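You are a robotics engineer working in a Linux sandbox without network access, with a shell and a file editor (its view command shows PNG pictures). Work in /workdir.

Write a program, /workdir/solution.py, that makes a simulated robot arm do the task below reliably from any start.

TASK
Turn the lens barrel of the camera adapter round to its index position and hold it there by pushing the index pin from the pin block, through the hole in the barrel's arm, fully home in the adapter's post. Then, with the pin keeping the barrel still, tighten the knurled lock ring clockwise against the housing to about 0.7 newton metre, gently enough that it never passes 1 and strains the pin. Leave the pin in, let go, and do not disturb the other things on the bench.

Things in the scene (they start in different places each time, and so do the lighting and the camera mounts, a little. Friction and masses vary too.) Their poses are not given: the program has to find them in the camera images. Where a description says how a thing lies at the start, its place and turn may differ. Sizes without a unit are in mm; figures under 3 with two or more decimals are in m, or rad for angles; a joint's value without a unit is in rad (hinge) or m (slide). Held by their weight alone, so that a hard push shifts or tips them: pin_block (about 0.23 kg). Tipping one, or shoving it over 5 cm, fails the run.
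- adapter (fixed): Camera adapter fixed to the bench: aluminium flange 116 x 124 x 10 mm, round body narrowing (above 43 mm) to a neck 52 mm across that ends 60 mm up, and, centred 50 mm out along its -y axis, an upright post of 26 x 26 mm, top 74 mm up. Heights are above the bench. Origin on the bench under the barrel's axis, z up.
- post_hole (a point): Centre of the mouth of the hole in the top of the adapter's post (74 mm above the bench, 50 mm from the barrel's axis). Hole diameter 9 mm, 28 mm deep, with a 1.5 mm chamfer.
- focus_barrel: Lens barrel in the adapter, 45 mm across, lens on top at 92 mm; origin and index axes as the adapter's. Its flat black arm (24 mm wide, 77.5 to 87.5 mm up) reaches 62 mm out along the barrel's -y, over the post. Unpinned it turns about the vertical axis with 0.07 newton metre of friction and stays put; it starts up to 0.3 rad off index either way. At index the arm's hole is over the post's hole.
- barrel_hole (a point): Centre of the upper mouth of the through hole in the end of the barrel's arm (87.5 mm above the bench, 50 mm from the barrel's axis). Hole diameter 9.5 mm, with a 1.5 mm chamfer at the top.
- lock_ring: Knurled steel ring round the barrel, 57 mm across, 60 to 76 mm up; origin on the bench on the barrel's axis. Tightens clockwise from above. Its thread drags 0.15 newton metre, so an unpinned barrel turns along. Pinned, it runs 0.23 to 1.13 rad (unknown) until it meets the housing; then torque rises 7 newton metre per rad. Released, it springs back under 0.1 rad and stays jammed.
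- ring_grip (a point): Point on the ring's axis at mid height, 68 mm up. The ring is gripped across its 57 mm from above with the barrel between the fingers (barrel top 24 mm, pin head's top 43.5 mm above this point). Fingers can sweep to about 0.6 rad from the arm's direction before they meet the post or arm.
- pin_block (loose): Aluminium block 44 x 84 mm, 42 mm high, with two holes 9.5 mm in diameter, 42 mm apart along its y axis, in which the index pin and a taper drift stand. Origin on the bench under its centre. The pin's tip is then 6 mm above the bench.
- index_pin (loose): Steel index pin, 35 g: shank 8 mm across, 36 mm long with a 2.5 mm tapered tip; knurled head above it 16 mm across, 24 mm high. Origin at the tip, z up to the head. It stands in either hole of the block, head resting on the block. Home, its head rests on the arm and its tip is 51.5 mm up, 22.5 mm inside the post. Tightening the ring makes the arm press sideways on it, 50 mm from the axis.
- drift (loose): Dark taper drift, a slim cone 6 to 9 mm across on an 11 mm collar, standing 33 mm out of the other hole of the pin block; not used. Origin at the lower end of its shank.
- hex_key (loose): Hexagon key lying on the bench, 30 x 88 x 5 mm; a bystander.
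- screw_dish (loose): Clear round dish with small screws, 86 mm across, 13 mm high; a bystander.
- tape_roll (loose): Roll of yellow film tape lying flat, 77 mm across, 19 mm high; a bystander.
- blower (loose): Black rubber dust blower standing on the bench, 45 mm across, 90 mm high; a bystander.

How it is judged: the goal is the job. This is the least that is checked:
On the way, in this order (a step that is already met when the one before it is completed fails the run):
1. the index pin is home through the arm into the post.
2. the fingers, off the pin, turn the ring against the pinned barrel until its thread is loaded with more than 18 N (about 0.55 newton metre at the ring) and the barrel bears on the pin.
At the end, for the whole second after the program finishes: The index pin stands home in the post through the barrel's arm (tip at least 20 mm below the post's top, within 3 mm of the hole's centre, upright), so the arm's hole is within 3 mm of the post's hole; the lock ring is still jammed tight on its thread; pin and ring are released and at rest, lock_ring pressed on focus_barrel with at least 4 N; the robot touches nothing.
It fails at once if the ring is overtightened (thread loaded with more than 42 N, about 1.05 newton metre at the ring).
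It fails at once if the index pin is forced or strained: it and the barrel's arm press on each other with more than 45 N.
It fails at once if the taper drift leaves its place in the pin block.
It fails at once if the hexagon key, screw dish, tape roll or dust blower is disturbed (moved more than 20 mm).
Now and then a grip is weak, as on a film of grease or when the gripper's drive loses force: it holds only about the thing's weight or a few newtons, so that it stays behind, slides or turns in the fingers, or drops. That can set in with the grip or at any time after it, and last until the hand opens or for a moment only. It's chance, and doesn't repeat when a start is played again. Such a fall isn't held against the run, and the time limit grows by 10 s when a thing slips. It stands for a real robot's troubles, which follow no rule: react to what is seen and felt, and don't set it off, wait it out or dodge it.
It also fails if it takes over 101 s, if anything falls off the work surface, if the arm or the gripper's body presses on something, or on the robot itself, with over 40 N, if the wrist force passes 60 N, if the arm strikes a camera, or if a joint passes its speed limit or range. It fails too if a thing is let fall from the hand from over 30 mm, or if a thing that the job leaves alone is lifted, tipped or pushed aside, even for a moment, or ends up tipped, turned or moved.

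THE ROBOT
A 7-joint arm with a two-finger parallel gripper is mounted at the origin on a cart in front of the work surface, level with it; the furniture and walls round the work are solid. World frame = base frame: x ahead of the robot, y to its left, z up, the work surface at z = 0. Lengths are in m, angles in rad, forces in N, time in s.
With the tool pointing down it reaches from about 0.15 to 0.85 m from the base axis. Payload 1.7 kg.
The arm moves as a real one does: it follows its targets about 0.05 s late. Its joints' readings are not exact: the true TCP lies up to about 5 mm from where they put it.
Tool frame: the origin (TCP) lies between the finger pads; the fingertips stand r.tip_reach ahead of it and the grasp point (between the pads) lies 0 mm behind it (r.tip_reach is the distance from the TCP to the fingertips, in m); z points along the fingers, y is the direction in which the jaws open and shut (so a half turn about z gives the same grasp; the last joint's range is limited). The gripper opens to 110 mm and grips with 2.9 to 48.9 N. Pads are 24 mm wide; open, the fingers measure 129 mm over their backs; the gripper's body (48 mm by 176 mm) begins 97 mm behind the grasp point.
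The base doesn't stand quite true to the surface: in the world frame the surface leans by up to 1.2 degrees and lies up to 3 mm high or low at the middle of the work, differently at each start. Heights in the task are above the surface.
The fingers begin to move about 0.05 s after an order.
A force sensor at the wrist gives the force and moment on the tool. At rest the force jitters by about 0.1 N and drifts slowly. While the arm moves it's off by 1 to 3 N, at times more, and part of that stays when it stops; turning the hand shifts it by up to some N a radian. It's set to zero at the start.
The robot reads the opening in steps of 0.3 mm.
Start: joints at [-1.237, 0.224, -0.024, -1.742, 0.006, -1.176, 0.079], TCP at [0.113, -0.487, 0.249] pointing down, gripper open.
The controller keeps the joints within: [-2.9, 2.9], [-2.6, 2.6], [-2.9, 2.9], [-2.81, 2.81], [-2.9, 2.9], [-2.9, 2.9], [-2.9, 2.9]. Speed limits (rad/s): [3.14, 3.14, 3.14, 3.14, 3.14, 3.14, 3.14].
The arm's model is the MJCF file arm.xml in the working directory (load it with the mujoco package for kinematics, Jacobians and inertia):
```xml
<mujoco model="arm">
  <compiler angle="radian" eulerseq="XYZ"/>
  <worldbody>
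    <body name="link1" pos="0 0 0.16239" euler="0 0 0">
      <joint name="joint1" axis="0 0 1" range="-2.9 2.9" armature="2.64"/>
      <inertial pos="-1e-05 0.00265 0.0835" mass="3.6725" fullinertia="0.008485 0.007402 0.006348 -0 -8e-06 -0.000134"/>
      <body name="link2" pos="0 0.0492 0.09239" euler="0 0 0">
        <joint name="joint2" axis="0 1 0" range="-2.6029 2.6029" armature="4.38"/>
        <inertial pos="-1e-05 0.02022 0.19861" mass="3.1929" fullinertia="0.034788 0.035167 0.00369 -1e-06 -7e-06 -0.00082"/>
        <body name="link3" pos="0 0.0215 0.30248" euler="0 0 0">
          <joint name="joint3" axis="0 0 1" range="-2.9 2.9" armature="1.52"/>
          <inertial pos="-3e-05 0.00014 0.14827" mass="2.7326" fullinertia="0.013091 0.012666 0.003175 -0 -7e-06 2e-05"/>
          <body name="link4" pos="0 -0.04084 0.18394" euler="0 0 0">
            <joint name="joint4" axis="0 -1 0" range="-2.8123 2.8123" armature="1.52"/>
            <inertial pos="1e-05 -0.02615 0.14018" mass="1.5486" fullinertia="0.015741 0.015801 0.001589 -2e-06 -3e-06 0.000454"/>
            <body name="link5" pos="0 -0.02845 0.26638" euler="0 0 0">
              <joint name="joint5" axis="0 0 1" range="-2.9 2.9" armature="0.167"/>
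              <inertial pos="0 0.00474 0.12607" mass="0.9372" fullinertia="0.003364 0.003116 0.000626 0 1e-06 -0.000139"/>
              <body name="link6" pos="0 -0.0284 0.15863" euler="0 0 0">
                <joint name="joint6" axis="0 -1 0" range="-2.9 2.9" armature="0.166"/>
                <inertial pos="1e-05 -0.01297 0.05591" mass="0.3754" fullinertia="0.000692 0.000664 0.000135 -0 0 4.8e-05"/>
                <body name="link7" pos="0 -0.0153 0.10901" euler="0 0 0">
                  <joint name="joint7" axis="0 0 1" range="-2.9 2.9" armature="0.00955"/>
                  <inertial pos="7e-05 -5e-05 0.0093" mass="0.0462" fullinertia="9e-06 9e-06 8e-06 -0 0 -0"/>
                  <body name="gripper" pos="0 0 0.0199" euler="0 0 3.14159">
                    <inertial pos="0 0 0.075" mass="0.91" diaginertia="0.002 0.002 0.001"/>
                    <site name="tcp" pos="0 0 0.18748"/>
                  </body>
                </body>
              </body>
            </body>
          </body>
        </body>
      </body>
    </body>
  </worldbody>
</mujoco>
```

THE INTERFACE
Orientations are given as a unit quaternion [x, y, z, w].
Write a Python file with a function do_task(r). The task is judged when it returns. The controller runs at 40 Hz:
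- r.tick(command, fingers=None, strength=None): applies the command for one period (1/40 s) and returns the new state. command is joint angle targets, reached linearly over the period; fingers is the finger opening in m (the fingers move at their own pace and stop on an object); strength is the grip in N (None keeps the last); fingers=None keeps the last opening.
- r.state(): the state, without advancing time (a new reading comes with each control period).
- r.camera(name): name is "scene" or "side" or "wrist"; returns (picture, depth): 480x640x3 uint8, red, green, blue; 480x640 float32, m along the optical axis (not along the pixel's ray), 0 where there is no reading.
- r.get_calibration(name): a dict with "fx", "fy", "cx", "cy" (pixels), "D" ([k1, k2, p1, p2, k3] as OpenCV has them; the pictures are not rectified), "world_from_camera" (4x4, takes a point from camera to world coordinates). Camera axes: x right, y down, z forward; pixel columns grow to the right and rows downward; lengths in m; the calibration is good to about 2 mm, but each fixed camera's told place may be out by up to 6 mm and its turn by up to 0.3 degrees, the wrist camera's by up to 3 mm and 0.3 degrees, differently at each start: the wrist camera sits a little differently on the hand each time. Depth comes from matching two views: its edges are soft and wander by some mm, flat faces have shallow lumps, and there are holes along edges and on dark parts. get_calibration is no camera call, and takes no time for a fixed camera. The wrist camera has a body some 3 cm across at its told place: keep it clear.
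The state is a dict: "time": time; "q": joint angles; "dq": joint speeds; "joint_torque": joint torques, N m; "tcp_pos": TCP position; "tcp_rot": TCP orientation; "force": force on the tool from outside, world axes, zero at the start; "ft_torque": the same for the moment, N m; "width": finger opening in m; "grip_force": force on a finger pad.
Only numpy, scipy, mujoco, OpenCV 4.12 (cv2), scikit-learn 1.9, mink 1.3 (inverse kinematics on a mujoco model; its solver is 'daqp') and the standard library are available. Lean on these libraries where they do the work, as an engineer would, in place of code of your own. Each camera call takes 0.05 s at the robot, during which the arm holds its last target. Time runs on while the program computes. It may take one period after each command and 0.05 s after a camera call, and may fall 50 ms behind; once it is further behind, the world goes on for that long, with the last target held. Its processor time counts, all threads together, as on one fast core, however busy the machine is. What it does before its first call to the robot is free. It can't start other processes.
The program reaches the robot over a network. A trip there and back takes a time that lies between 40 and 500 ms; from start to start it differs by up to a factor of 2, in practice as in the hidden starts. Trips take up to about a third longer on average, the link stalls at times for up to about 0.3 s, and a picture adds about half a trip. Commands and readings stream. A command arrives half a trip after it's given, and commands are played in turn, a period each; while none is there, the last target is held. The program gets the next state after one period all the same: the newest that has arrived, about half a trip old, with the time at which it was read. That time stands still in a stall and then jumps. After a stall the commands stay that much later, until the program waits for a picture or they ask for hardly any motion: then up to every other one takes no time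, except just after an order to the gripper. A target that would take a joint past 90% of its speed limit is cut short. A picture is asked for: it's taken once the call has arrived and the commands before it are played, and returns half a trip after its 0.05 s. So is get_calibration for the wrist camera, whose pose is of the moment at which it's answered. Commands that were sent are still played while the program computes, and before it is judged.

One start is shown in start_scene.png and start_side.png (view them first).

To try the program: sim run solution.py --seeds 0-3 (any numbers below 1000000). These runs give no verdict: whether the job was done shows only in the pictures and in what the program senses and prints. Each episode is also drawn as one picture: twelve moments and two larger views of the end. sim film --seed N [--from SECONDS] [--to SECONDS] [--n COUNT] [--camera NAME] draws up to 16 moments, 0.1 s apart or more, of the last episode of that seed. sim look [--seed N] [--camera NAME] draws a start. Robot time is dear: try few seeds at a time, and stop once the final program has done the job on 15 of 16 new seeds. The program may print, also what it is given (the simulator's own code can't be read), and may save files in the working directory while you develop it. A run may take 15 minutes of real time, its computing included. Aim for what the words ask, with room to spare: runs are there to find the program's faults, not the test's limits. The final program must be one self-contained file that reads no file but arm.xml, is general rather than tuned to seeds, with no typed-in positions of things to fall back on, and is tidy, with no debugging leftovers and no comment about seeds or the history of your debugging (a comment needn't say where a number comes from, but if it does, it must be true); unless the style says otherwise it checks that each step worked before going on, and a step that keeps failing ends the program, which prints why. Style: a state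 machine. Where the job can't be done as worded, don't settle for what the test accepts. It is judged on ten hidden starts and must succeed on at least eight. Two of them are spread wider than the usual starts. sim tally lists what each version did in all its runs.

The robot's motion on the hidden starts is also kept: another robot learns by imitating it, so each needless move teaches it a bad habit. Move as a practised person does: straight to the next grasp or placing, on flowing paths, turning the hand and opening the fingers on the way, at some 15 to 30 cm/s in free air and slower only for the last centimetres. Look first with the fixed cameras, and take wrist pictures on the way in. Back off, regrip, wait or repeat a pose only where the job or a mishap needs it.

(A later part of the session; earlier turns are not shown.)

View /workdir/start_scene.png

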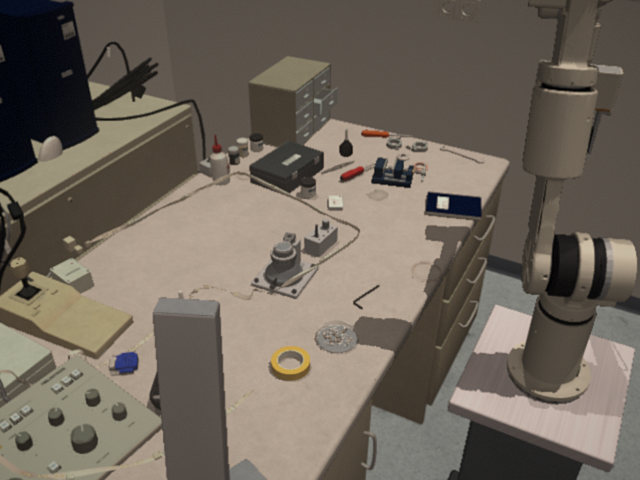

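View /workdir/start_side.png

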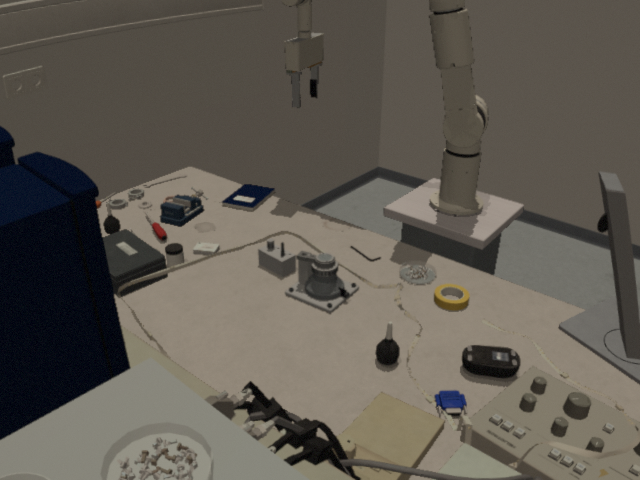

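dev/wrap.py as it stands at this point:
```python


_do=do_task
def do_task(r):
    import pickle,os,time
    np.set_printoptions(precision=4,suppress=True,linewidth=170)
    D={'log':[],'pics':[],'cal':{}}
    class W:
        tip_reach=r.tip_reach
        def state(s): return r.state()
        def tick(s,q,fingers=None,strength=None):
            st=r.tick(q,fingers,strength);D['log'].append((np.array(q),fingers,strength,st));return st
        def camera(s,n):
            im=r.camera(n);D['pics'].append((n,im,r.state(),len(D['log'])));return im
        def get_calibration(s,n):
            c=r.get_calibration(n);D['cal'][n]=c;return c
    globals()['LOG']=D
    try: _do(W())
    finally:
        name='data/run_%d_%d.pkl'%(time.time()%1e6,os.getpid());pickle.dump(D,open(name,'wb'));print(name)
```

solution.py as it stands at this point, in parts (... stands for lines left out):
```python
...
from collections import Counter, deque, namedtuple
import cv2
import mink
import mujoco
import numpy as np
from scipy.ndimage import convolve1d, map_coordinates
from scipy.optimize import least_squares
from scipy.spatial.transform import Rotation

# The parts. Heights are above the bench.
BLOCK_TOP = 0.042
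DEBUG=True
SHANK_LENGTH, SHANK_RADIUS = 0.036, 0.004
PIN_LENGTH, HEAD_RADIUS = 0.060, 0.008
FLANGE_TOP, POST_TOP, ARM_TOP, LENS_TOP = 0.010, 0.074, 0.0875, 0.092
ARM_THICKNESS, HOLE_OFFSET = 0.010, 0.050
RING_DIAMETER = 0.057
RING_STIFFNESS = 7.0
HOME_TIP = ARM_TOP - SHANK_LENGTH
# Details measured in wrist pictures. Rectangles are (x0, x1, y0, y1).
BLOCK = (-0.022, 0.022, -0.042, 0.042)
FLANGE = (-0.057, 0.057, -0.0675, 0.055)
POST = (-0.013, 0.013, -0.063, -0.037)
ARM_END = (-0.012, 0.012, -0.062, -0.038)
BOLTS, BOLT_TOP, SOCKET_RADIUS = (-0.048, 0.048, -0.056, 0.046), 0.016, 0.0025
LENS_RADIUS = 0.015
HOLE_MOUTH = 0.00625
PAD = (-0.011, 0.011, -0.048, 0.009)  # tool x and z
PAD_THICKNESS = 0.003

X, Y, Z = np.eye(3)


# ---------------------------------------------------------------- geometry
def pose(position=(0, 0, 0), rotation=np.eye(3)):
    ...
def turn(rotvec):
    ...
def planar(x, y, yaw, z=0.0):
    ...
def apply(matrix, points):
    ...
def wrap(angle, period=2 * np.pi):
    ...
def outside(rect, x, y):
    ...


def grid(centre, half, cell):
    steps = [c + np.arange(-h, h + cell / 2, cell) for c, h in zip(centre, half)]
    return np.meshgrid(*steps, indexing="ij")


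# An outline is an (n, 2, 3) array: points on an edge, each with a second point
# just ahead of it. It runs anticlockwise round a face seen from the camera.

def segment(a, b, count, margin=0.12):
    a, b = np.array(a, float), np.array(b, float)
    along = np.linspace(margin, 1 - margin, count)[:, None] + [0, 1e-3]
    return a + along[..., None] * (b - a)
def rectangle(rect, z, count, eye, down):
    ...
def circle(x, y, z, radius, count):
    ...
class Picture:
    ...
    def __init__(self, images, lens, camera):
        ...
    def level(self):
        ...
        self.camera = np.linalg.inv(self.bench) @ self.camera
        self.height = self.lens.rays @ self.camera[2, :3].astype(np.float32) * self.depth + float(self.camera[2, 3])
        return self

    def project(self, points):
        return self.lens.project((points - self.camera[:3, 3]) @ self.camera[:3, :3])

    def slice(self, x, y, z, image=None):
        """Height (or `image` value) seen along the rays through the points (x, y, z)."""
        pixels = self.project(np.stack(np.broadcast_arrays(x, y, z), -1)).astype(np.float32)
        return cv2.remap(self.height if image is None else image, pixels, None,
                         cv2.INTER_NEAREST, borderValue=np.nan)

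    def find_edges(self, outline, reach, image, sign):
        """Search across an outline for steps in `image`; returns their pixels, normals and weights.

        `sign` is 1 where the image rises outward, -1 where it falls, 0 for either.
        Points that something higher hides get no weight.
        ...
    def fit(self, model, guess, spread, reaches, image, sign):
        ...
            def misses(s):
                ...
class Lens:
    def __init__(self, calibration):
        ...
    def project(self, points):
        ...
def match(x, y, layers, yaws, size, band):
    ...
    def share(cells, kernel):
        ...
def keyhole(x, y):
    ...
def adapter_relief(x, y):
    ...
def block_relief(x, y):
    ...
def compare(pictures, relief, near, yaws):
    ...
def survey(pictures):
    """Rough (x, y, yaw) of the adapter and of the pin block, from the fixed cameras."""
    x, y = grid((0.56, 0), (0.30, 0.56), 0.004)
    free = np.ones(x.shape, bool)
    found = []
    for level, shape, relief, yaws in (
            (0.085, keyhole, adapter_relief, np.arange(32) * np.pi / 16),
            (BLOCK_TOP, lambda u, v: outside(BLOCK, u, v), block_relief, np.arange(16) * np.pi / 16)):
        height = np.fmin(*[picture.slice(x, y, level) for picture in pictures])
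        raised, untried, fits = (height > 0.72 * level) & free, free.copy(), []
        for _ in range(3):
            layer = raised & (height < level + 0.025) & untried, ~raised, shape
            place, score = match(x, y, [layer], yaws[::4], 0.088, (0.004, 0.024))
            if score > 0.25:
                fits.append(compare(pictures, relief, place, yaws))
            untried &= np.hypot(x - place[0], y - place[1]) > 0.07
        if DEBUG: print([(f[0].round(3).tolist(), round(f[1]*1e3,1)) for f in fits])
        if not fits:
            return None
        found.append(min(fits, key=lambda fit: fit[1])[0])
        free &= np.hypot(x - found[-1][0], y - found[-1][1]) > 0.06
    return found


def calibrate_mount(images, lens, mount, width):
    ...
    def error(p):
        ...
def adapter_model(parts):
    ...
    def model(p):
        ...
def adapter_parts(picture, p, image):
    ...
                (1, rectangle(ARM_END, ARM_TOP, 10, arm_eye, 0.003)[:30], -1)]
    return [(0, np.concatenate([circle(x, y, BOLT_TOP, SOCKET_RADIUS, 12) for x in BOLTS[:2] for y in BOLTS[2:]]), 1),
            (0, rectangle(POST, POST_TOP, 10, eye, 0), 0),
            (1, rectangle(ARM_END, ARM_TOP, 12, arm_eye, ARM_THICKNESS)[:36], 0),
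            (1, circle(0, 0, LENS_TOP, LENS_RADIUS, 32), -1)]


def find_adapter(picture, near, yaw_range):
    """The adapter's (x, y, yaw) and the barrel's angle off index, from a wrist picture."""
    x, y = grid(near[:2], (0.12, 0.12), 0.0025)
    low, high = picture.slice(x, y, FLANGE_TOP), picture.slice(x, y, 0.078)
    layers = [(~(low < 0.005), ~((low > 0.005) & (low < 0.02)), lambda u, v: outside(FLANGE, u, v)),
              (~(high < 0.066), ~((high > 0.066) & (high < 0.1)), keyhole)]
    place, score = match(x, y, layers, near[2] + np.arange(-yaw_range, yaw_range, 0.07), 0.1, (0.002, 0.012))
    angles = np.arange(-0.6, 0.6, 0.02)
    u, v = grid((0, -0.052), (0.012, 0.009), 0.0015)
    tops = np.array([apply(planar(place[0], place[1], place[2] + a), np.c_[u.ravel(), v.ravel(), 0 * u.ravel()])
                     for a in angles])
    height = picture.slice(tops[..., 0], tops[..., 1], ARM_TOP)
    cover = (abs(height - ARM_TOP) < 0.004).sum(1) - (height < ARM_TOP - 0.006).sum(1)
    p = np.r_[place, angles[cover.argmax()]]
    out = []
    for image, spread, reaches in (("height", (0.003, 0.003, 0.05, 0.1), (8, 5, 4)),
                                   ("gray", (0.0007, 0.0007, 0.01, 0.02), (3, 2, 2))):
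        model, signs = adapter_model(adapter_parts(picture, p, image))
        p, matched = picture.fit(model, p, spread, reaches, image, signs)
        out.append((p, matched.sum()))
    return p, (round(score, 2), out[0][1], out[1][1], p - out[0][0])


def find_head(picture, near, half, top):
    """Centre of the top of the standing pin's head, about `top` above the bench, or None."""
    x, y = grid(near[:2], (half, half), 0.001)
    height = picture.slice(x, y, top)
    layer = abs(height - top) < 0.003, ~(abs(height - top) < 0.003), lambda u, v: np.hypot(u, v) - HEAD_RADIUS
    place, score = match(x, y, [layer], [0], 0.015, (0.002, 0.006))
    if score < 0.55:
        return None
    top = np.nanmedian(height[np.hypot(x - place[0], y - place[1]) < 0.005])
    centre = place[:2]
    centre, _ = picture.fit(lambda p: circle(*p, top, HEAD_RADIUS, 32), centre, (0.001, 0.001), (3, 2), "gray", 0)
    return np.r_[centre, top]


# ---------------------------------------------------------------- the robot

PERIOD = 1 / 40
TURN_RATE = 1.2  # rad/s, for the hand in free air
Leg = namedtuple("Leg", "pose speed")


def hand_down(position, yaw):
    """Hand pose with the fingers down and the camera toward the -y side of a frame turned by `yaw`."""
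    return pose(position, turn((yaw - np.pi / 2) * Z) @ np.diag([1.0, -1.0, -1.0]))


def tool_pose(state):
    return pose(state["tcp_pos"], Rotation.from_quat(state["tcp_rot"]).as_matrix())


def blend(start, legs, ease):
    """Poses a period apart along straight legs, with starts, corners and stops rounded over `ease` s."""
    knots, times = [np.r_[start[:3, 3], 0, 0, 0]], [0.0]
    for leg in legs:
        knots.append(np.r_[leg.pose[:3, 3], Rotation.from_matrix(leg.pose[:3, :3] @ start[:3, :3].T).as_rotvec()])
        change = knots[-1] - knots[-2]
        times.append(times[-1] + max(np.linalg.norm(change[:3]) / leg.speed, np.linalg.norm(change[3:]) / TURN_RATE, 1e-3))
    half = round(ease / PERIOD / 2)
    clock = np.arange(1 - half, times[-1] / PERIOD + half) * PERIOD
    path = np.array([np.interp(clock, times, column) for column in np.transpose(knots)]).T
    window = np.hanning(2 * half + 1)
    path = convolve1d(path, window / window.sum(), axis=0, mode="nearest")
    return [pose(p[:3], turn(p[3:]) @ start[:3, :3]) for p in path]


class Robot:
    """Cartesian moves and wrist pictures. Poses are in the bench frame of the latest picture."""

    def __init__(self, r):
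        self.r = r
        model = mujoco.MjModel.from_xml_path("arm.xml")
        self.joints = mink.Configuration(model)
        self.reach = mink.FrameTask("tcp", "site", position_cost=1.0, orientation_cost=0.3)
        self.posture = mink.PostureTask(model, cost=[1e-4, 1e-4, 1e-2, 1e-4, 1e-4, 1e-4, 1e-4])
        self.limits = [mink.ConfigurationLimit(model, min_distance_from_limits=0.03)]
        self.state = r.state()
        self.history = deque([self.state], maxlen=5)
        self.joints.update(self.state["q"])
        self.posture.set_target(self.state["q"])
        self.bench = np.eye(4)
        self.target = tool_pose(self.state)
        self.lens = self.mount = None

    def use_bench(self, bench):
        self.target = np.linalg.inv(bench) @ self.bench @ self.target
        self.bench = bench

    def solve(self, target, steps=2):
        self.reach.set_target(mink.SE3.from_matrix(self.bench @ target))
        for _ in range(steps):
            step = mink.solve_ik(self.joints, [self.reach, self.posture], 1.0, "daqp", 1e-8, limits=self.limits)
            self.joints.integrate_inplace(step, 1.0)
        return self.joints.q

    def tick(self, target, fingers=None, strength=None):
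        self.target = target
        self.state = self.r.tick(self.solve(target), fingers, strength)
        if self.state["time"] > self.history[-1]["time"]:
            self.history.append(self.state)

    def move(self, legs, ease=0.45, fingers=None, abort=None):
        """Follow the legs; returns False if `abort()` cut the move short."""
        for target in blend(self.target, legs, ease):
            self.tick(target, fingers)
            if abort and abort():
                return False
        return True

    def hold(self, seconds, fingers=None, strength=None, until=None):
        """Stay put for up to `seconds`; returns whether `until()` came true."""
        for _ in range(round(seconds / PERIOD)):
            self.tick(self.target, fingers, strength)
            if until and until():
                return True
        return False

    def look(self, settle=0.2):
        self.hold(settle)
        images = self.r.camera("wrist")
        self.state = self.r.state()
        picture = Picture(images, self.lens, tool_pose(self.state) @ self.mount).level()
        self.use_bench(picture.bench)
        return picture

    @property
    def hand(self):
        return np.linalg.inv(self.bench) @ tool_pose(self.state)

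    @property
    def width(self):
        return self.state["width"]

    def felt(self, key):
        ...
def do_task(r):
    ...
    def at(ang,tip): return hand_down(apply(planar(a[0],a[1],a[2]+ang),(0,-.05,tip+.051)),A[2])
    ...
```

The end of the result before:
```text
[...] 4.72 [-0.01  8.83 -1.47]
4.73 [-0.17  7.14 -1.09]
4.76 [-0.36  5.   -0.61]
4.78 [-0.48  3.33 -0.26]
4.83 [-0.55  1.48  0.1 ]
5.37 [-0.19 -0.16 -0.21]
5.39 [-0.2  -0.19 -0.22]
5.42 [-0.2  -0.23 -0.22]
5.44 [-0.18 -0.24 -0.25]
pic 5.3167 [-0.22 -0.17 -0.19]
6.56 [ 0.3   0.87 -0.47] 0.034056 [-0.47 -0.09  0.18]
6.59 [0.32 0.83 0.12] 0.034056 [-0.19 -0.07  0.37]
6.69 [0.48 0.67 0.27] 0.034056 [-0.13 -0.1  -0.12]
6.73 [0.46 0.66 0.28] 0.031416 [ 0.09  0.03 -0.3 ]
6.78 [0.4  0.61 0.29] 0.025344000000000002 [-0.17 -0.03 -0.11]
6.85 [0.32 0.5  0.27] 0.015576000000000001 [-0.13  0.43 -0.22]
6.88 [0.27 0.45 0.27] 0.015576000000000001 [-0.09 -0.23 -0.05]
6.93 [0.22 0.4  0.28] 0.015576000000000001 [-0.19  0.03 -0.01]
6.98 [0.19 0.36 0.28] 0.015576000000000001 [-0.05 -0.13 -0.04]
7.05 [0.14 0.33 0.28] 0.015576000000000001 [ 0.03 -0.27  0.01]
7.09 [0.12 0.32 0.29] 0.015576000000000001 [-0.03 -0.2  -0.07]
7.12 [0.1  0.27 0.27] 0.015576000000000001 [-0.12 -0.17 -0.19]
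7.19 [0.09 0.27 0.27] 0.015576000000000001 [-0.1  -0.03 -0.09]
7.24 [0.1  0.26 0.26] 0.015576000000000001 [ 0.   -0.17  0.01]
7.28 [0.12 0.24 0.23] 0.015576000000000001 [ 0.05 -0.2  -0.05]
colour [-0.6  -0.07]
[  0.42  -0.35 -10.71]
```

```bash
cd /workdir; export OMP_NUM_THREADS=1 OPENBLAS_NUM_THREADS=1; python - <<'E'
s=open('dev/p1_vision.py').read()
s=s.replace("DEBUG=True\n","").replace("        if DEBUG: print([(f[0].round(3).tolist(), round(f[1]*1e3,1)) for f in fits])\n","")
s=s.replace("HOLE_MOUTH = 0.00625\n","")
s=s.replace('''    def slice(self, x, y, z, image=None):
        """Height (or `image` value) seen along the rays through the points (x, y, z)."""
        pixels = self.project(np.stack(np.broadcast_arrays(x, y, z), -1)).astype(np.float32)
        return cv2.remap(self.height if image is None else image, pixels, None,
                         cv2.INTER_NEAREST, borderValue=np.nan)
''','''    def points(self):
        """The surface point at every pixel that has a depth."""
        return apply(self.camera, (self.lens.rays * self.depth[..., None])[np.isfinite(self.depth)])

    def slice(self, x, y, z):
        """Height seen along the rays through a 2-d array of points (x, y, z); NaN where unseen."""
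        pixels = self.project(np.stack(np.broadcast_arrays(x, y, z), -1)).astype(np.float32)
        return cv2.remap(self.height, pixels, None, cv2.INTER_NEAREST, borderValue=np.nan)
''')
a=s.index('def find_adapter')
s=s[:a]+'''def find_adapter(picture, near, yaw_range):
    """The adapter's (x, y, yaw) and the barrel's angle off index from a wrist picture, or None."""
    x, y = grid(near[:2], (0.12, 0.12), 0.0025)
    low, high = picture.slice(x, y, FLANGE_TOP), picture.slice(x, y, 0.078)
    layers = [(~(low < 0.005), ~((low > 0.005) & (low < 0.02)), lambda u, v: outside(FLANGE, u, v)),
              (~(high < 0.066), ~((high > 0.066) & (high < 0.1)), keyhole)]
    place, score = match(x, y, layers, near[2] + np.arange(-yaw_range, yaw_range, 0.07), 0.1, (0.002, 0.012))
    angles = np.arange(-0.7, 0.7, 0.02)
    u, v = grid((0, -0.052), (0.012, 0.009), 0.0015)
    arm = np.c_[u.ravel(), v.ravel(), 0 * u.ravel()]
    arms = np.array([apply(planar(place[0], place[1], place[2] + angle), arm) for angle in angles])
    height = picture.slice(arms[..., 0], arms[..., 1], ARM_TOP)
    cover = (abs(height - ARM_TOP) < 0.004).sum(1) - (height < ARM_TOP - 0.006).sum(1)
    fitted = np.r_[place, angles[cover.argmax()]]
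    for image, spread, reaches in (("height", (0.003, 0.003, 0.05, 0.1), (8, 5, 4)),
                                   ("gray", (0.001, 0.001, 0.015, 0.03), (3, 2, 2))):
        model, signs = adapter_model(adapter_parts(picture, fitted, image))
        fitted, matched = picture.fit(model, fitted, spread, reaches, image, signs)
    note('adapter', fitted, score, matched.sum())
    return fitted if score > 0.4 and matched.sum() > 35 else None


def find_head(picture, near, half, tops):
    """Centre of the top face of a standing pin, at about one of the heights `tops`, or None."""
    x, y = grid(near[:2], (half, half), 0.001)
    fits = []
    for top in tops:
        height = picture.slice(x, y, top)
        level = abs(height - top) < 0.003
        layer = level, ~level, lambda u, v: np.hypot(u, v) - HEAD_RADIUS
        place, score = match(x, y, [layer], [0], 0.015, (0.002, 0.006))
        if score > 0.55:
            fits.append((score, place[:2], np.nanmedian(height[np.hypot(x - place[0], y - place[1]) < 0.005])))
    if not fits:
        return None
    score, centre, top = max(fits, key=lambda fit: fit[0])
    centre, _ = picture.fit(lambda p: circle(*p, top, HEAD_RADIUS, 32), centre, (0.001, 0.001), (3, 2), "gray", 0)
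    note('head', centre, top, score)
    return np.r_[centre, top]


def pin_distance(points, pin):
    """Signed distance of points from the pin's surface."""
    along = (points - pin.tip) @ pin.axis
    radial = np.linalg.norm(points - pin.tip - along[:, None] * pin.axis, axis=1)

    def cylinder(radius, start):
        a, b = radial - radius, np.maximum(start - along, along - PIN_LENGTH)
        return np.hypot(np.maximum(a, 0), np.maximum(b, 0)) + np.minimum(np.maximum(a, b), 0)

    return np.minimum(cylinder(HEAD_RADIUS, SHANK_LENGTH), cylinder(SHANK_RADIUS, 0))


def fit_pin(points, model, guess, spread):
    """Fit the pin model(parameters) to surface points; returns them and the share of points on it."""
    guess, spread = np.array(guess, float), np.array(spread, float)
    points = points[::1 + len(points) // 700]
    shift = np.zeros(len(guess))
    for noise in (0.002, 0.0005):
        shift = least_squares(lambda s: np.r_[pin_distance(points, model(guess + s * spread)) / noise, s],
                              shift, loss="cauchy", max_nfev=20).x
    fitted = guess + shift * spread
    return fitted, np.mean(abs(pin_distance(points, model(fitted))) < 0.001)


def held_pin(top_x, top_z, pitch):
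    """The pin in the tool frame; pitching the hand by `pitch` stands it upright."""
    axis = np.array([np.sin(pitch), 0, -np.cos(pitch)])
    return Pin(np.array([top_x, 0, top_z]) - PIN_LENGTH * axis, axis)


def pitch_of(pin):
    return np.arctan2(pin.axis[0], -pin.axis[2])


def find_held_pin(picture, hand, expected):
    """Where the pin sits between the fingers (tool frame), or None."""
    points = picture.points()
    points = apply(np.linalg.inv(hand), points[points[:, 2] > LENS_TOP + 0.006])
    points = points[(abs(points[:, 1]) < 0.005) & (np.linalg.norm(points, axis=1) < 0.085)]
    if len(points) < 300:
        return None
    top, pitch = expected.at(PIN_LENGTH), pitch_of(expected)
    fits = []
    for swing in (0, 0.4, -0.4, 0.8, -0.8):
        fits.append(fit_pin(points, lambda p: held_pin(*p), (top[0], top[2], pitch + swing), (0.01, 0.01, 0.3)))
        if fits[-1][1] > 0.8:
            break
    fitted, share = max(fits, key=lambda fit: fit[1])
    note('held', fitted, share, len(points))
    if share < 0.55:
        return None
    if abs(fitted[2] - pitch) < 0.04:  # a turn this small is within the depth's error
        fitted[2] = pitch
    face = hand @ pose(held_pin(*fitted).at(PIN_LENGTH), turn((np.pi - fitted[2]) * Y))
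    (shift, _), _ = picture.fit(lambda p: apply(face, circle(*p, 0, HEAD_RADIUS, 48)),
                                (0, 0), (0.001, 0.001), (4, 2), "gray", 0)
    fitted[:2] -= shift * np.array([np.cos(fitted[2]), np.sin(fitted[2])])
    note('held', fitted)
    return held_pin(*fitted)


def lying_pin(x, y, z, yaw, dip):
    """A pin whose head's lower face is centred at (x, y, z), with the head toward -y turned by `yaw`."""
    axis = np.array([np.sin(yaw) * np.cos(dip), -np.cos(yaw) * np.cos(dip), np.sin(dip)])
    return Pin(np.array([x, y, z]) - SHANK_LENGTH * axis, axis)


def find_lying_pin(picture, near, half):
    """The pin lying on the bench, the flange or the block, or None."""
    x, y = grid(near[:2], (half, half), 0.002)
    points = picture.points()
    fits = []
    for support in (0, FLANGE_TOP, BLOCK_TOP):
        height = picture.slice(x, y, support + 0.012) - support
        head, shank = (height > 0.011) & (height < 0.021), (height > 0.004) & (height < 0.016)
        layers = [(head, ~head | shank, lambda u, v: outside((-0.0055, 0.0055, -0.022, -0.002), u, v)),
                  (shank, ~shank, lambda u, v: np.where(v > 0, outside((-0.0025, 0.0025, 0, 0.033), u, v), 1))]
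        place, score = match(x, y, layers, np.arange(32) * np.pi / 16, 0.044, (0.004, 0.009))
        if score < 0.2:
            continue
        guess = (place[0], place[1], support + HEAD_RADIUS, place[2], 0)
        close = points[(abs(points[:, :2] - place[:2]) < 0.05).all(1) & (points[:, 2] > support + 0.005)]
        close = close[pin_distance(close, lying_pin(*guess)) < 0.005]
        if len(close) > 100:
            fitted, share = fit_pin(close, lambda p: lying_pin(*p), guess, (0.004, 0.004, 0.003, 0.2, 0.1))
            note('lying', support, score, fitted, share)
            fits.append((share * score, share, lying_pin(*fitted)))
    fits = [fit for fit in fits if fit[1] > 0.55]
    return max(fits, key=lambda fit: fit[0])[2] if fits else None
'''
s=s.replace('''# An outline is an''','''class Pin(namedtuple("Pin", "tip axis")):
    """The index pin's tip, and its direction from the tip to the head."""

    def at(self, distance):
        return self.tip + distance * self.axis

    def moved(self, matrix):
        return Pin(apply(matrix, self.tip), matrix[:3, :3] @ self.axis)


# An outline is an''')
open('dev/p1_vision.py','w').write(s)
E
cat > dev/p2_robot.py <<'E'


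# ---------------------------------------------------------------- the robot

PERIOD = 1 / 40
TURN_RATE = 1.2  # rad/s, for the hand in free air
YAW_RANGE = 2.75  # how far the last joint may turn the hand from its middle
FLIP = np.diag([1.0, -1.0, -1.0])

# A hand pose is (x, y, z, yaw, pitch, roll). With all angles zero the fingers
# point down and the camera is on the -y side; pitch tips the fingers toward it.


def hand_at(position, yaw, pitch=0.0):
    return np.r_[position, yaw, pitch, 0.0]


def hand_matrix(hand):
    return pose(hand[:3], turn((hand[3] - np.pi / 2) * Z) @ turn(-hand[4] * Y) @ turn(hand[5] * X) @ FLIP)


def hand_from(matrix, near_yaw):
    yaw, pitch, roll = Rotation.from_matrix(matrix[:3, :3] @ FLIP).as_euler("ZYX")
    return np.r_[matrix[:3, 3], near_yaw + wrap(yaw + np.pi / 2 - near_yaw), -pitch, roll]


def middle_yaw(position):
    """The hand's yaw at a place when the last joint is in the middle of its range."""
    return np.arctan2(position[1], position[0]) + np.pi / 2


def reachable_yaw(position, yaw):
    middle = middle_yaw(position)
    return middle + np.clip(wrap(yaw - middle), -YAW_RANGE, YAW_RANGE)


def tool_pose(state):
    return pose(state["tcp_pos"], Rotation.from_quat(state["tcp_rot"]).as_matrix())


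def blend(start, legs, ease):
    """Hand poses a period apart along straight (pose, speed) legs, with corners rounded over `ease` s."""
    knots, times = [start], [0.0]
    for hand, speed in legs:
        travel, rotation = np.linalg.norm((hand - knots[-1]).reshape(2, 3), axis=1)
        times.append(times[-1] + max(travel / speed, rotation / TURN_RATE, 1e-3))
        knots.append(hand)
    half = round(ease / PERIOD / 2)
    clock = np.arange(1 - half, times[-1] / PERIOD + half) * PERIOD
    path = np.array([np.interp(clock, times, column) for column in np.transpose(knots)]).T
    window = np.hanning(2 * half + 1)
    return convolve1d(path, window / window.sum(), axis=0, mode="nearest")


class Robot:
    """Cartesian moves and wrist pictures. Poses are in the bench frame of the latest picture."""

    def __init__(self, r):
        self.r = r
        model = mujoco.MjModel.from_xml_path("arm.xml")
        self.joints = mink.Configuration(model)
        self.reach = mink.FrameTask("tcp", "site", position_cost=1.0, orientation_cost=0.3)
        self.posture = mink.PostureTask(model, cost=[1e-4, 1e-4, 1e-2, 1e-4, 1e-4, 1e-4, 1e-4])
        self.limits = [mink.ConfigurationLimit(model, min_distance_from_limits=0.03)]
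        self.state = r.state()
        self.history = deque([self.state], maxlen=5)
        self.joints.update(self.state["q"])
        self.posture.set_target(self.state["q"])
        self.bench = np.eye(4)
        self.target = hand_from(tool_pose(self.state), middle_yaw(self.state["tcp_pos"]))
        self.lens = self.mount = None

    def use_bench(self, bench):
        self.target = hand_from(np.linalg.inv(bench) @ self.bench @ hand_matrix(self.target), self.target[3])
        self.bench = bench

    def solve(self, hand):
        self.reach.set_target(mink.SE3.from_matrix(self.bench @ hand_matrix(hand)))
        for _ in range(2):
            step = mink.solve_ik(self.joints, [self.reach, self.posture], 1.0, "daqp", 1e-8, limits=self.limits)
            self.joints.integrate_inplace(step, 1.0)
        return self.joints.q

    def can_reach(self, hand):
        """Whether the arm gets from its target to `hand` without a jump or a joint limit."""
        start = self.joints.q
        path = np.array([self.solve(between) for between in np.linspace(self.target, hand, 20)])
        error = np.linalg.norm(self.reach.compute_error(self.joints))
        self.joints.update(start)
        return error < 1e-3 and abs(np.diff(path, axis=0)).max() < 0.3 and abs(path).max() < 2.75

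    def tick(self, hand, fingers=None, strength=None):
        self.target = hand
        self.state = self.r.tick(self.solve(hand), fingers, strength)
        if self.state["time"] > self.history[-1]["time"]:
            self.history.append(self.state)

    def move(self, legs, ease=0.45, fingers=None, abort=None):
        """Follow (pose, speed) legs; brakes and returns False if `abort()` comes true."""
        path = blend(self.target, legs, ease)
        for i, hand in enumerate(path):
            self.tick(hand, fingers)
            if abort and abort():
                speed = np.linalg.norm(hand[:3] - path[max(i - 1, 0), :3]) / PERIOD
                for j in i + np.cumsum(np.linspace(1, 0, 2 + int(speed / PERIOD))[1:-1]):
                    self.tick(np.array([np.interp(j, np.arange(len(path)), column) for column in path.T]))
                return False
        return True

    def hold(self, seconds, fingers=None, strength=None, until=None):
        """Stay put for up to `seconds`; returns whether `until()` came true."""
        for _ in range(round(seconds / PERIOD)):
            self.tick(self.target, fingers, strength)
            if until and until():
                return True
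        return False

    def grip(self, size, strength):
        """Close on a thing `size` across; returns whether it is held firmly."""
        self.hold(1.5, size - 0.004, strength,
                  until=lambda: self.state["grip_force"] > 0.6 * strength or self.width < size - 0.003)
        return self.state["grip_force"] > 0.6 * strength and abs(self.width - size) < 0.003

    def look(self, settle=0.2, fingers=None):
        self.hold(settle, fingers)
        images = self.r.camera("wrist")
        self.state = self.r.state()
        self.history.extend([self.state] * 3)
        picture = Picture(images, self.lens, tool_pose(self.state) @ self.mount).level()
        self.use_bench(picture.bench)
        return picture

    @property
    def tool(self):
        """The tool's pose as last read."""
        return np.linalg.inv(self.bench) @ tool_pose(self.state)

    @property
    def width(self):
        return self.state["width"]

    def felt(self, key):
        """Smoothed "force" or "ft_torque"."""
        return np.median([state[key] for state in self.history], axis=0) @ self.bench[:3, :3]
E
cat > dev/p3_job.py <<'E'


# ---------------------------------------------------------------- the job

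MAX_TRIES = 5  # visits to any one state
FULL_OPENING, LOOK_OPENING, PIN_OPENING, RING_OPENING = 0.110, 0.060, 0.034, 0.075
PIN_STRENGTH, RING_STRENGTH = 12.0, 30.0  # N; the pin slides in the fingers before it can be forced
GRIP_BELOW_TOP = 0.009
SWING_TIP = POST_TOP + 0.004
RING_GRIP_HEIGHT = 0.070
RING_SWEEP = (0.7, -0.8)  # hand's yaw from the adapter's; the fingers stay clear of the post
DRAG_TORQUE, GOAL_TORQUE, SAFE_TORQUE = 0.15, 0.70, 0.90
FELT_STIFFNESS = 2.2  # N m per rad of the hand: the ring in series with the pads and the pin
LYING_PITCH = -np.pi / 4
PAD_HALF_WIDTH = 0.012


class Job:
    """State machine: each state is a method that returns the next state, or None when done."""

    def __init__(self, r):
        self.r, self.robot = r, Robot(r)
        self.trouble = None
        self.fixed = []  # pictures from the fixed cameras
        self.block = None  # x, y, yaw
        self.adapter = None  # x, y, yaw, barrel's angle off index
        self.head = None  # top of the standing pin
        self.lying = None  # the fallen pin
        self.held = None  # the pin in the tool frame
        self.in_arm = False
        self.snug = False

    def run(self):
        state, visits = self.survey_bench, Counter()
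        while state:
            visits[state.__name__] += 1
            if visits[state.__name__] > MAX_TRIES:
                print(f"Stopped: {state.__name__} keeps failing: {self.trouble}")
                return
            note(state.__name__, self.robot.state['time'])
            state = state()

    def mishap(self, trouble, state):
        self.trouble = trouble
        print(f"{self.robot.state['time']:.1f} s: {trouble}")
        return state

    def give_up(self, trouble):
        print(f"Stopped: {trouble}")

    def on_hole_circle(self, angle, height):
        x, y, yaw = self.adapter[:3]
        return apply(planar(x, y, yaw + angle), (0, -HOLE_OFFSET, height))

    def hand_for_tip(self, tip, yaw):
        """Hand pose that holds the pin upright with its tip at `tip`."""
        hand = hand_at((0, 0, 0), yaw, pitch_of(self.held))
        hand[:3] = tip - apply(hand_matrix(hand), self.held.tip)
        return hand

    def finger_depth(self, pitch):
        """How far the fingers' lowest corner is below the TCP."""
        return self.r.tip_reach * np.cos(pitch) + PAD_HALF_WIDTH * abs(np.sin(pitch))

    def rise_to(self, height, speed=0.16):
        """A leg straight up to at least `height`."""
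        hand = self.robot.target.copy()
        hand[2] = max(hand[2], height)
        return hand, speed

    def pin_gone(self):
        return self.robot.width < 2 * HEAD_RADIUS - 0.003

    def bumped(self, limit):
        """A test for the force changing by more than `limit` from what it is now."""
        rest = self.robot.felt("force")
        return lambda: np.linalg.norm(self.robot.felt("force") - rest) > limit

    # ---- fetching the pin

    def survey_bench(self):
        r, robot = self.r, self.robot
        self.fixed = []
        for name in ("scene", "side"):
            calibration = r.get_calibration(name)
            self.fixed.append(Picture(r.camera(name), Lens(calibration), calibration["world_from_camera"]).level())
        calibration = r.get_calibration("wrist")
        told = np.linalg.inv(tool_pose(r.state())) @ calibration["world_from_camera"]
        robot.lens = Lens(calibration)
        robot.mount, quality = calibrate_mount(r.camera("wrist"), robot.lens, told, FULL_OPENING)
        found = survey(self.fixed)
        note(found, quality, (robot.mount - told)[:3, 3])
        if quality < 0.5:
            return self.mishap("the wrist camera does not show the finger pads", self.survey_bench)
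        if found is None:
            return self.mishap("the fixed cameras do not show the adapter and the block", self.survey_bench)
        self.adapter, self.block = np.r_[found[0], 0], found[1]
        robot.use_bench(self.fixed[0].bench)
        return self.look_at_block

    def block_yaw(self):
        """A yaw near the adapter's that keeps the fingers clear of the drift."""
        yaw = self.adapter[2]
        across = wrap(self.block[2] - yaw, np.pi)
        return reachable_yaw(self.block, yaw + across - np.clip(across, -0.5, 0.5))

    def look_at_block(self):
        self.robot.move([(hand_at((*self.block[:2], 0.135), self.block_yaw()), 0.28)], 0.7, LOOK_OPENING)
        if not self.see_pin_in_block(self.robot.look()):
            return self.mishap("the pin is not seen in the block", self.find_pin)
        return self.grasp_standing_pin

    def see_pin_in_block(self, picture):
        self.head = find_head(picture, self.block, 0.06, [BLOCK_TOP + PIN_LENGTH - SHANK_LENGTH])
        self.in_arm = False
        return self.head is not None

    def see_pin_in_arm(self, picture):
        tops = np.arange(HOME_TIP, ARM_TOP, 0.003) + PIN_LENGTH
        self.head = find_head(picture, self.on_hole_circle(self.adapter[3], 0), 0.025, tops)
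        self.in_arm = self.head is not None
        return self.in_arm

    def grasp_standing_pin(self):
        robot = self.robot
        yaw = reachable_yaw(self.head, self.adapter[2]) if self.in_arm else self.block_yaw()
        grasp = hand_at(self.head - GRIP_BELOW_TOP * Z, yaw)
        legs = [(grasp, 0.1)]
        if np.linalg.norm(robot.target[:2] - grasp[:2]) > 0.008:
            legs.insert(0, (hand_at(self.head + 0.02 * Z, yaw), 0.18))
        if not robot.move(legs, fingers=PIN_OPENING, abort=self.bumped(12)):
            return self.mishap("the fingers met something on the way to the pin", self.find_pin)
        if not robot.grip(2 * HEAD_RADIUS, PIN_STRENGTH):
            robot.hold(0.25, PIN_OPENING)
            if self.pin_gone():
                return self.mishap("the fingers missed the pin", self.find_pin)
            return self.mishap("the grip on the pin is weak", self.grasp_standing_pin)
        self.held = held_pin(0, -GRIP_BELOW_TOP, 0)
        in_post = self.head[2] < POST_TOP + PIN_LENGTH - 0.004 and abs(self.adapter[3]) < 0.06
        return self.push_pin if self.in_arm and in_post else self.carry_pin

    # ---- indexing the barrel

    def carry_pin(self):
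        """Bring the pin over the post, and see the adapter and the held pin in one picture."""
        robot = self.robot
        pitch, yaw = pitch_of(self.held), self.adapter[2]
        if abs(pitch) > 0.3:  # lean across the arm's reach, where the wrist is far from straight
            sideways = middle_yaw(self.adapter) - np.pi / 2
            yaw = sideways + np.clip(wrap(yaw - sideways), -0.3, 0.3)
        yaw = reachable_yaw(self.adapter, yaw)
        back = apply(planar(0, 0, yaw), (0, 0.012 + 0.1 * max(np.sin(pitch), 0), 0))
        view = self.hand_for_tip(self.on_hole_circle(0, LENS_TOP + 0.022) + back, yaw)
        near = np.linalg.norm(robot.target[:2] - view[:2]) < 0.05
        if not robot.move([self.rise_to(view[2] - (0.01 if near else 0.02)), (view, 0.22)], 0.6, abort=self.pin_gone):
            return self.mishap("the pin slipped from the fingers", self.find_pin)
        picture = robot.look()
        if self.pin_gone():
            return self.mishap("the pin slipped from the fingers", self.find_pin)
        adapter = find_adapter(picture, self.adapter, 0.5)
        if adapter is None:
            adapter = find_adapter(picture, self.adapter, np.pi)
        held = find_held_pin(picture, robot.tool, self.held)
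        if adapter is None or held is None:
            return self.mishap("the adapter or the held pin is not seen clearly", self.carry_pin)
        self.adapter, self.held = adapter, held
        return self.index_barrel

    def index_barrel(self):
        """Lower the pin into the arm's hole, swing the arm over the post and go on into it."""
        yaw, angle = self.robot.target[3], self.adapter[3]

        def leg(angle, height, speed):
            return self.hand_for_tip(self.on_hole_circle(angle, height), yaw), speed

        legs = [leg(angle, LENS_TOP + 0.006, 0.12), leg(angle, SWING_TIP, 0.035)]
        legs += [leg(part * angle, SWING_TIP, 0.035) for part in (2 / 3, 1 / 3, 0)]
        return self.push_pin(legs + [leg(0, SWING_TIP - 0.001, 0.007)])

    def push_pin(self, lead_in=()):
        robot = self.robot
        yaw = robot.target[3]
        home = self.hand_for_tip(self.on_hole_circle(0, HOME_TIP - 0.001), yaw)
        home[2] = max(home[2], ARM_TOP + 0.001 + self.finger_depth(home[4]))
        entered = self.hand_for_tip(self.on_hole_circle(0, POST_TOP - 0.006), yaw)
        nearly = home + np.r_[0.003 * Z, 0, 0, 0]
        legs = [(hand, speed) for hand, speed in ((entered, 0.014), (nearly, 0.04))
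                if home[2] < hand[2] and (lead_in or hand[2] < robot.target[2])]
        blocked = self.bumped(9)
        if robot.move([*lead_in, *legs, (home, 0.012)], 0.3, abort=lambda: blocked() or self.pin_gone()):
            return self.check_pin
        if self.pin_gone():
            return self.mishap("the pin slipped from the fingers", self.find_pin)
        tip = apply(robot.tool, self.held.tip)
        if tip[2] < POST_TOP - 0.012:
            return self.mishap("the pin stopped short of home", self.check_pin)
        return self.mishap("the pin met resistance", self.carry_pin)

    def check_pin(self):
        """Let go of the pin and see that it is home."""
        robot = self.robot
        robot.hold(0.1)
        robot.hold(0.3, RING_OPENING)
        if abs(robot.target[4]) > 0.15:
            robot.move([(hand_at(self.on_hole_circle(0, 0.135), reachable_yaw(self.adapter, self.adapter[2])), 0.1)])
        picture = robot.look(settle=0.1)
        adapter = find_adapter(picture, self.adapter, 0.1)
        if adapter is None:
            return self.mishap("the adapter is not seen clearly", self.find_pin)
        self.adapter = adapter
        if not self.see_pin_in_arm(picture):
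            return self.mishap("the pin is not in the arm", self.find_pin)
        if not self.pin_is_home():
            return self.mishap("the pin is not home", self.grasp_standing_pin)
        return self.reach_ring

    def pin_is_home(self):
        off = self.head - self.on_hole_circle(0, HOME_TIP + PIN_LENGTH)
        return np.hypot(*off[:2]) < 0.004 and off[2] < 0.0015

    # ---- tightening the ring

    def ring_sweep(self):
        """The hand's first and last yaw on the ring, within the last joint's range."""
        middle = middle_yaw(self.adapter)
        for half_turns in (0, 1, -1):
            yaw = middle + wrap(self.adapter[2] - middle) + half_turns * np.pi
            first, last = np.clip(yaw + np.array(RING_SWEEP), middle - YAW_RANGE, middle + YAW_RANGE)
            if first - last > 0.7:
                break
        return first, last

    def reach_ring(self):
        robot = self.robot
        yaw = self.ring_sweep()[0]
        over = hand_at((*self.adapter[:2], robot.target[2]), yaw)
        if abs(yaw - robot.target[3]) > 1.2:  # the fingers would sweep through the pin
            over[2] = 0.135
        legs = [self.rise_to(over[2]), (over, 0.15), (hand_at((*self.adapter[:2], RING_GRIP_HEIGHT), yaw), 0.1)]
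        if not robot.move(legs, fingers=RING_OPENING, abort=self.bumped(12)):
            return self.mishap("the fingers met something on the way to the ring", self.find_pin)
        return self.tighten_ring

    def tighten_ring(self):
        """Turn the ring by feel.

        Readings come late, so the hand is never sent further ahead of its last
        reading than the ring's stiffness allows within SAFE_TORQUE.
        """
        robot = self.robot
        start = robot.target.copy()
        robot.hold(0.1)
        if not robot.grip(RING_DIAMETER, RING_STRENGTH):
            return self.mishap("the grip on the ring is weak", self.regrip_ring)
        force_zero, torque_zero = self.rest
        sweep = start[3] - self.ring_sweep()[1]
        sent, rate, give = 0.0, 0.0, np.zeros(3)
        peak, peak_at = 0.0, 0.0
        for _ in range(round(25 / PERIOD)):
            turned = start[3] - hand_from(robot.tool, start[3])[3]
            torque = (robot.state["ft_torque"] @ robot.bench[:3, :3] - torque_zero)[2]
            steady = (robot.felt("ft_torque") - torque_zero)[2]
            if steady > GOAL_TORQUE - 0.025:
                return self.let_go
            if steady > peak + 0.03:
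                peak, peak_at = steady, turned
            self.snug |= peak > DRAG_TORQUE + 0.2
            loose = steady < DRAG_TORQUE / 2 and turned > 0.25
            stalled = peak > DRAG_TORQUE + 0.15 and turned > peak_at + 0.12
            if loose or stalled:
                return self.mishap("the fingers slip on the ring", self.regrip_ring)
            if turned > sweep - 0.01:
                return self.mishap("the ring is not tight at the end of the stroke", self.regrip_ring)
            lead = min((SAFE_TORQUE - max(torque, DRAG_TORQUE)) / RING_STIFFNESS,
                       (GOAL_TORQUE + 0.015 - torque) / FELT_STIFFNESS)
            if self.snug and torque < peak - 0.1 or self.snug and peak < DRAG_TORQUE + 0.2:
                lead /= 2
            rate = np.clip((min(turned + lead, sweep) - sent) / 0.06, 0, min(rate + 1.5 * PERIOD, 0.4))
            sent += rate * PERIOD
            give = np.clip(give + 2e-4 * PERIOD * (robot.felt("force") - force_zero), -0.003, 0.003)
            robot.tick(start + np.r_[give, -sent, 0, 0])
        return self.mishap("the ring's torque does not rise", self.regrip_ring)

    def regrip_ring(self):
        robot = self.robot
        robot.hold(0.25, RING_OPENING)
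        robot.move([(hand_at((*self.adapter[:2], RING_GRIP_HEIGHT), self.ring_sweep()[0]), 0.1)])
        return self.tighten_ring

    def let_go(self):
        robot = self.robot
        note('torque', robot.felt('ft_torque') - self.rest[1], robot.felt('force') - self.rest[0], robot.target[:3] - np.r_[self.adapter[:2], RING_GRIP_HEIGHT])
        robot.hold(0.25, RING_OPENING)
        robot.move([self.rise_to(0.14)])
        self.adapter[3] = 0
        if not (self.see_pin_in_arm(robot.look(settle=0.1)) and self.pin_is_home()):
            return self.give_up("the ring is tight, but the pin is no longer home")
        print("Done: the pin is home and the ring is tight.")
        return None

    # ---- recovering a pin that slipped

    def find_pin(self):
        robot = self.robot
        robot.hold(0.1, FULL_OPENING)
        robot.move([self.rise_to(0.17)], fingers=FULL_OPENING)
        robot.look(0.5)
        robot.look(1.0)
        robot.move([(hand_at((*(self.block[:2] + self.adapter[:2]) / 2, 0.22), robot.target[3]), .2)])
        robot.look(0.5)
        return None


def do_task(r):
    Job(r).run()
E
python - <<'E'
s=open('dev/p3_job.py').read()
s=s.replace('''        robot.hold(0.1)
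        if not robot.grip(RING''','''        robot.hold(0.1)
        self.rest = robot.felt("force"), robot.felt("ft_torque")
        if not robot.grip(RING''')
open('dev/p3_job.py','w').write(s)
s=open('dev/wrap.py').read()
s=s.replace("_do=do_task","def note(*a): print(*[np.round(x,4) if isinstance(x,(float,np.floating)) else x for x in a])\nINJECT=None\n_do=do_task")
s=s.replace("            st=r.tick(q,fingers,strength);","            if INJECT: fingers,strength=INJECT(D,q,fingers,strength)\n            st=r.tick(q,fingers,strength);")
open('dev/wrap.py','w').write(s)
E
cat > dev/build.sh <<'E'
cd /workdir; cat dev/p1_vision.py dev/p2_robot.py dev/p3_job.py > dev/full.py; grep -v '^ *note(' dev/full.py > solution.py; cat dev/full.py dev/wrap.py > dev/logged.py
E
sh dev/build.sh; sim run dev/logged.py --seeds 2-5
```

```text
seed 2: ran (26.19 s, 0.64 s of it while the program computed)
  peaks (forces smoothed over 0.04 s; joint_speed as a share of its limit): {'wrist_N': 8.75, 'joint_speed': 0.32}
  printed:
    survey_bench 0.0
    [array([ 0.656 , -0.048 , -0.1963]), array([ 0.596, -0.244,  0.   ])] 0.9786 [ 0.0025 -0.0002 -0.0002]
    look_at_block 0.0
    head [ 0.5957 -0.2319] 0.0666 0.9119
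    grasp_standing_pin 5.725
    carry_pin 7.3
    adapter [ 0.6572 -0.0546 -0.3317  0.2129] 0.7782 86
    held [-0.0014 -0.0091  0.0138] 0.8781 2263
    held [-0.0018 -0.0091  0.    ]
    index_barrel 9.9333
    check_pin 12.825
    adapter [ 0.6572 -0.054  -0.3322  0.01  ] 0.7859 102
    head [ 0.6413 -0.1024] 0.1121 0.9067
    reach_ring 13.9
    tighten_ring 15.1833
    let_go 22.95
    torque [0.9344 0.7103 0.6791] [-0.208   0.9818  4.7737] [ 0.0005 -0.0004 -0.0005]
    head [ 0.6384 -0.1009] 0.1122 0.9067
    Done: the pin is home and the ring is tight.
    data/run_215351_1681.pkl
seed 3: ran (23.24 s, 0.66 s of it while the program computed)
  peaks (forces smoothed over 0.04 s; joint_speed as a share of its limit): {'wrist_N': 12.39, 'joint_speed': 0.32}
  printed:
    survey_bench 0.0
    [array([ 0.62  , -0.104 ,  0.1963]), array([ 0.528, -0.256,  0.   ])] 1.0 [-0.0001 -0.0004  0.0013]
    look_at_block 0.0
    head [ 0.5299 -0.2482] 0.0659 0.8497
    grasp_standing_pin 5.25
    carry_pin 7.1583
    adapter [ 0.6251 -0.111   0.0591  0.2593] 0.7561 69
    held [-0.0014 -0.0087  0.0057] 0.8644 2270
    held [-0.0007 -0.0087  0.    ]
    index_barrel 9.675
    check_pin 12.6417
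    adapter [ 0.625  -0.1109  0.0601  0.011 ] 0.7753 89
    head [ 0.6282 -0.161 ] 0.1111 0.9275
    reach_ring 13.675
    tighten_ring 14.9333
    let_go 20.0583
    torque [-0.4246  0.0073  0.6752] [ 4.0115 -1.0029 -8.4943] [0.0002 0.0002 0.0005]
    head [ 0.626  -0.1605] 0.1116 0.9016
    Done: the pin is home and the ring is tight.
    data/run_215344_1687.pkl
seed 4: ran (21.5 s, 0.64 s of it while the program computed)
  peaks (forces smoothed over 0.04 s; joint_speed as a share of its limit): {'wrist_N': 8.31, 'joint_speed': 0.34}
  printed:
    survey_bench 0.0
    [array([ 0.612 , -0.092 , -0.3927]), array([ 0.436, -0.264,  0.   ])] 1.0 [-0.0005  0.0001 -0.0021]
    look_at_block 0.0
    head [ 0.4324 -0.2849] 0.066 0.8342
    grasp_standing_pin 4.7417
    carry_pin 6.2583
    adapter [ 0.6107 -0.0932 -0.3409  0.0493] 0.8836 77
    held [ 0.0002 -0.0092  0.0121] 0.8605 2236
    held [-0.     -0.0092  0.    ]
    index_barrel 9.1
    check_pin 11.725
    adapter [ 0.6105 -0.0931 -0.3406  0.0188] 0.7711 127
    head [ 0.5937 -0.1408] 0.1115 0.9275
    reach_ring 12.6167
    tighten_ring 14.0083
    let_go 18.45
    torque [ 0.6945 -0.2235  0.6765] [ 4.5431  0.7293 -5.2508] [-0.0004  0.0002 -0.0002]
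    head [ 0.591 -0.139] 0.1119 0.9326
    Done: the pin is home and the ring is tight.
    data/run_215343_1683.pkl
seed 5: ran (23.0 s, 0.64 s of it while the program computed)
  peaks (forces smoothed over 0.04 s; joint_speed as a share of its limit): {'wrist_N': 9.36, 'joint_speed': 0.33}
  printed:
    survey_bench 0.0
    [array([ 0.616 , -0.1   , -0.1963]), array([ 0.5  , -0.316,  0.   ])] 0.9857 [-0.0017 -0.0007 -0.0009]
    look_at_block 0.0
    head [ 0.4957 -0.3021] 0.066 0.8342
    grasp_standing_pin 5.3917
    carry_pin 7.0
    adapter [ 0.6157 -0.1037 -0.1769 -0.0369] 0.9261 77
    held [-0.0005 -0.0082  0.0084] 0.886 2139
    held [-0.0006 -0.0082  0.    ]
    index_barrel 9.8
    check_pin 12.4167
    adapter [ 0.6156 -0.1038 -0.1764 -0.0059] 0.7933 94
    head [ 0.6065 -0.1531] 0.1109 0.8912
    reach_ring 13.4583
    tighten_ring 14.8833
    let_go 19.8
    torque [-0.0126 -0.3763  0.6787] [ 5.6769 -0.2009 -7.1106] [ 0.0001  0.0009 -0.0004]
    head [ 0.6036 -0.1521] 0.1114 0.8497
    Done: the pin is home and the ring is tight.
    data/run_215343_1685.pkl
seed 2 drawn, picture: /workdir/pics/film_18_2.png
seed 3 drawn, picture: /workdir/pics/film_18_3.png
seed 4 drawn, picture: /workdir/pics/film_18_4.png
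seed 5 drawn, picture: /workdir/pics/film_18_5.png
4 run
```

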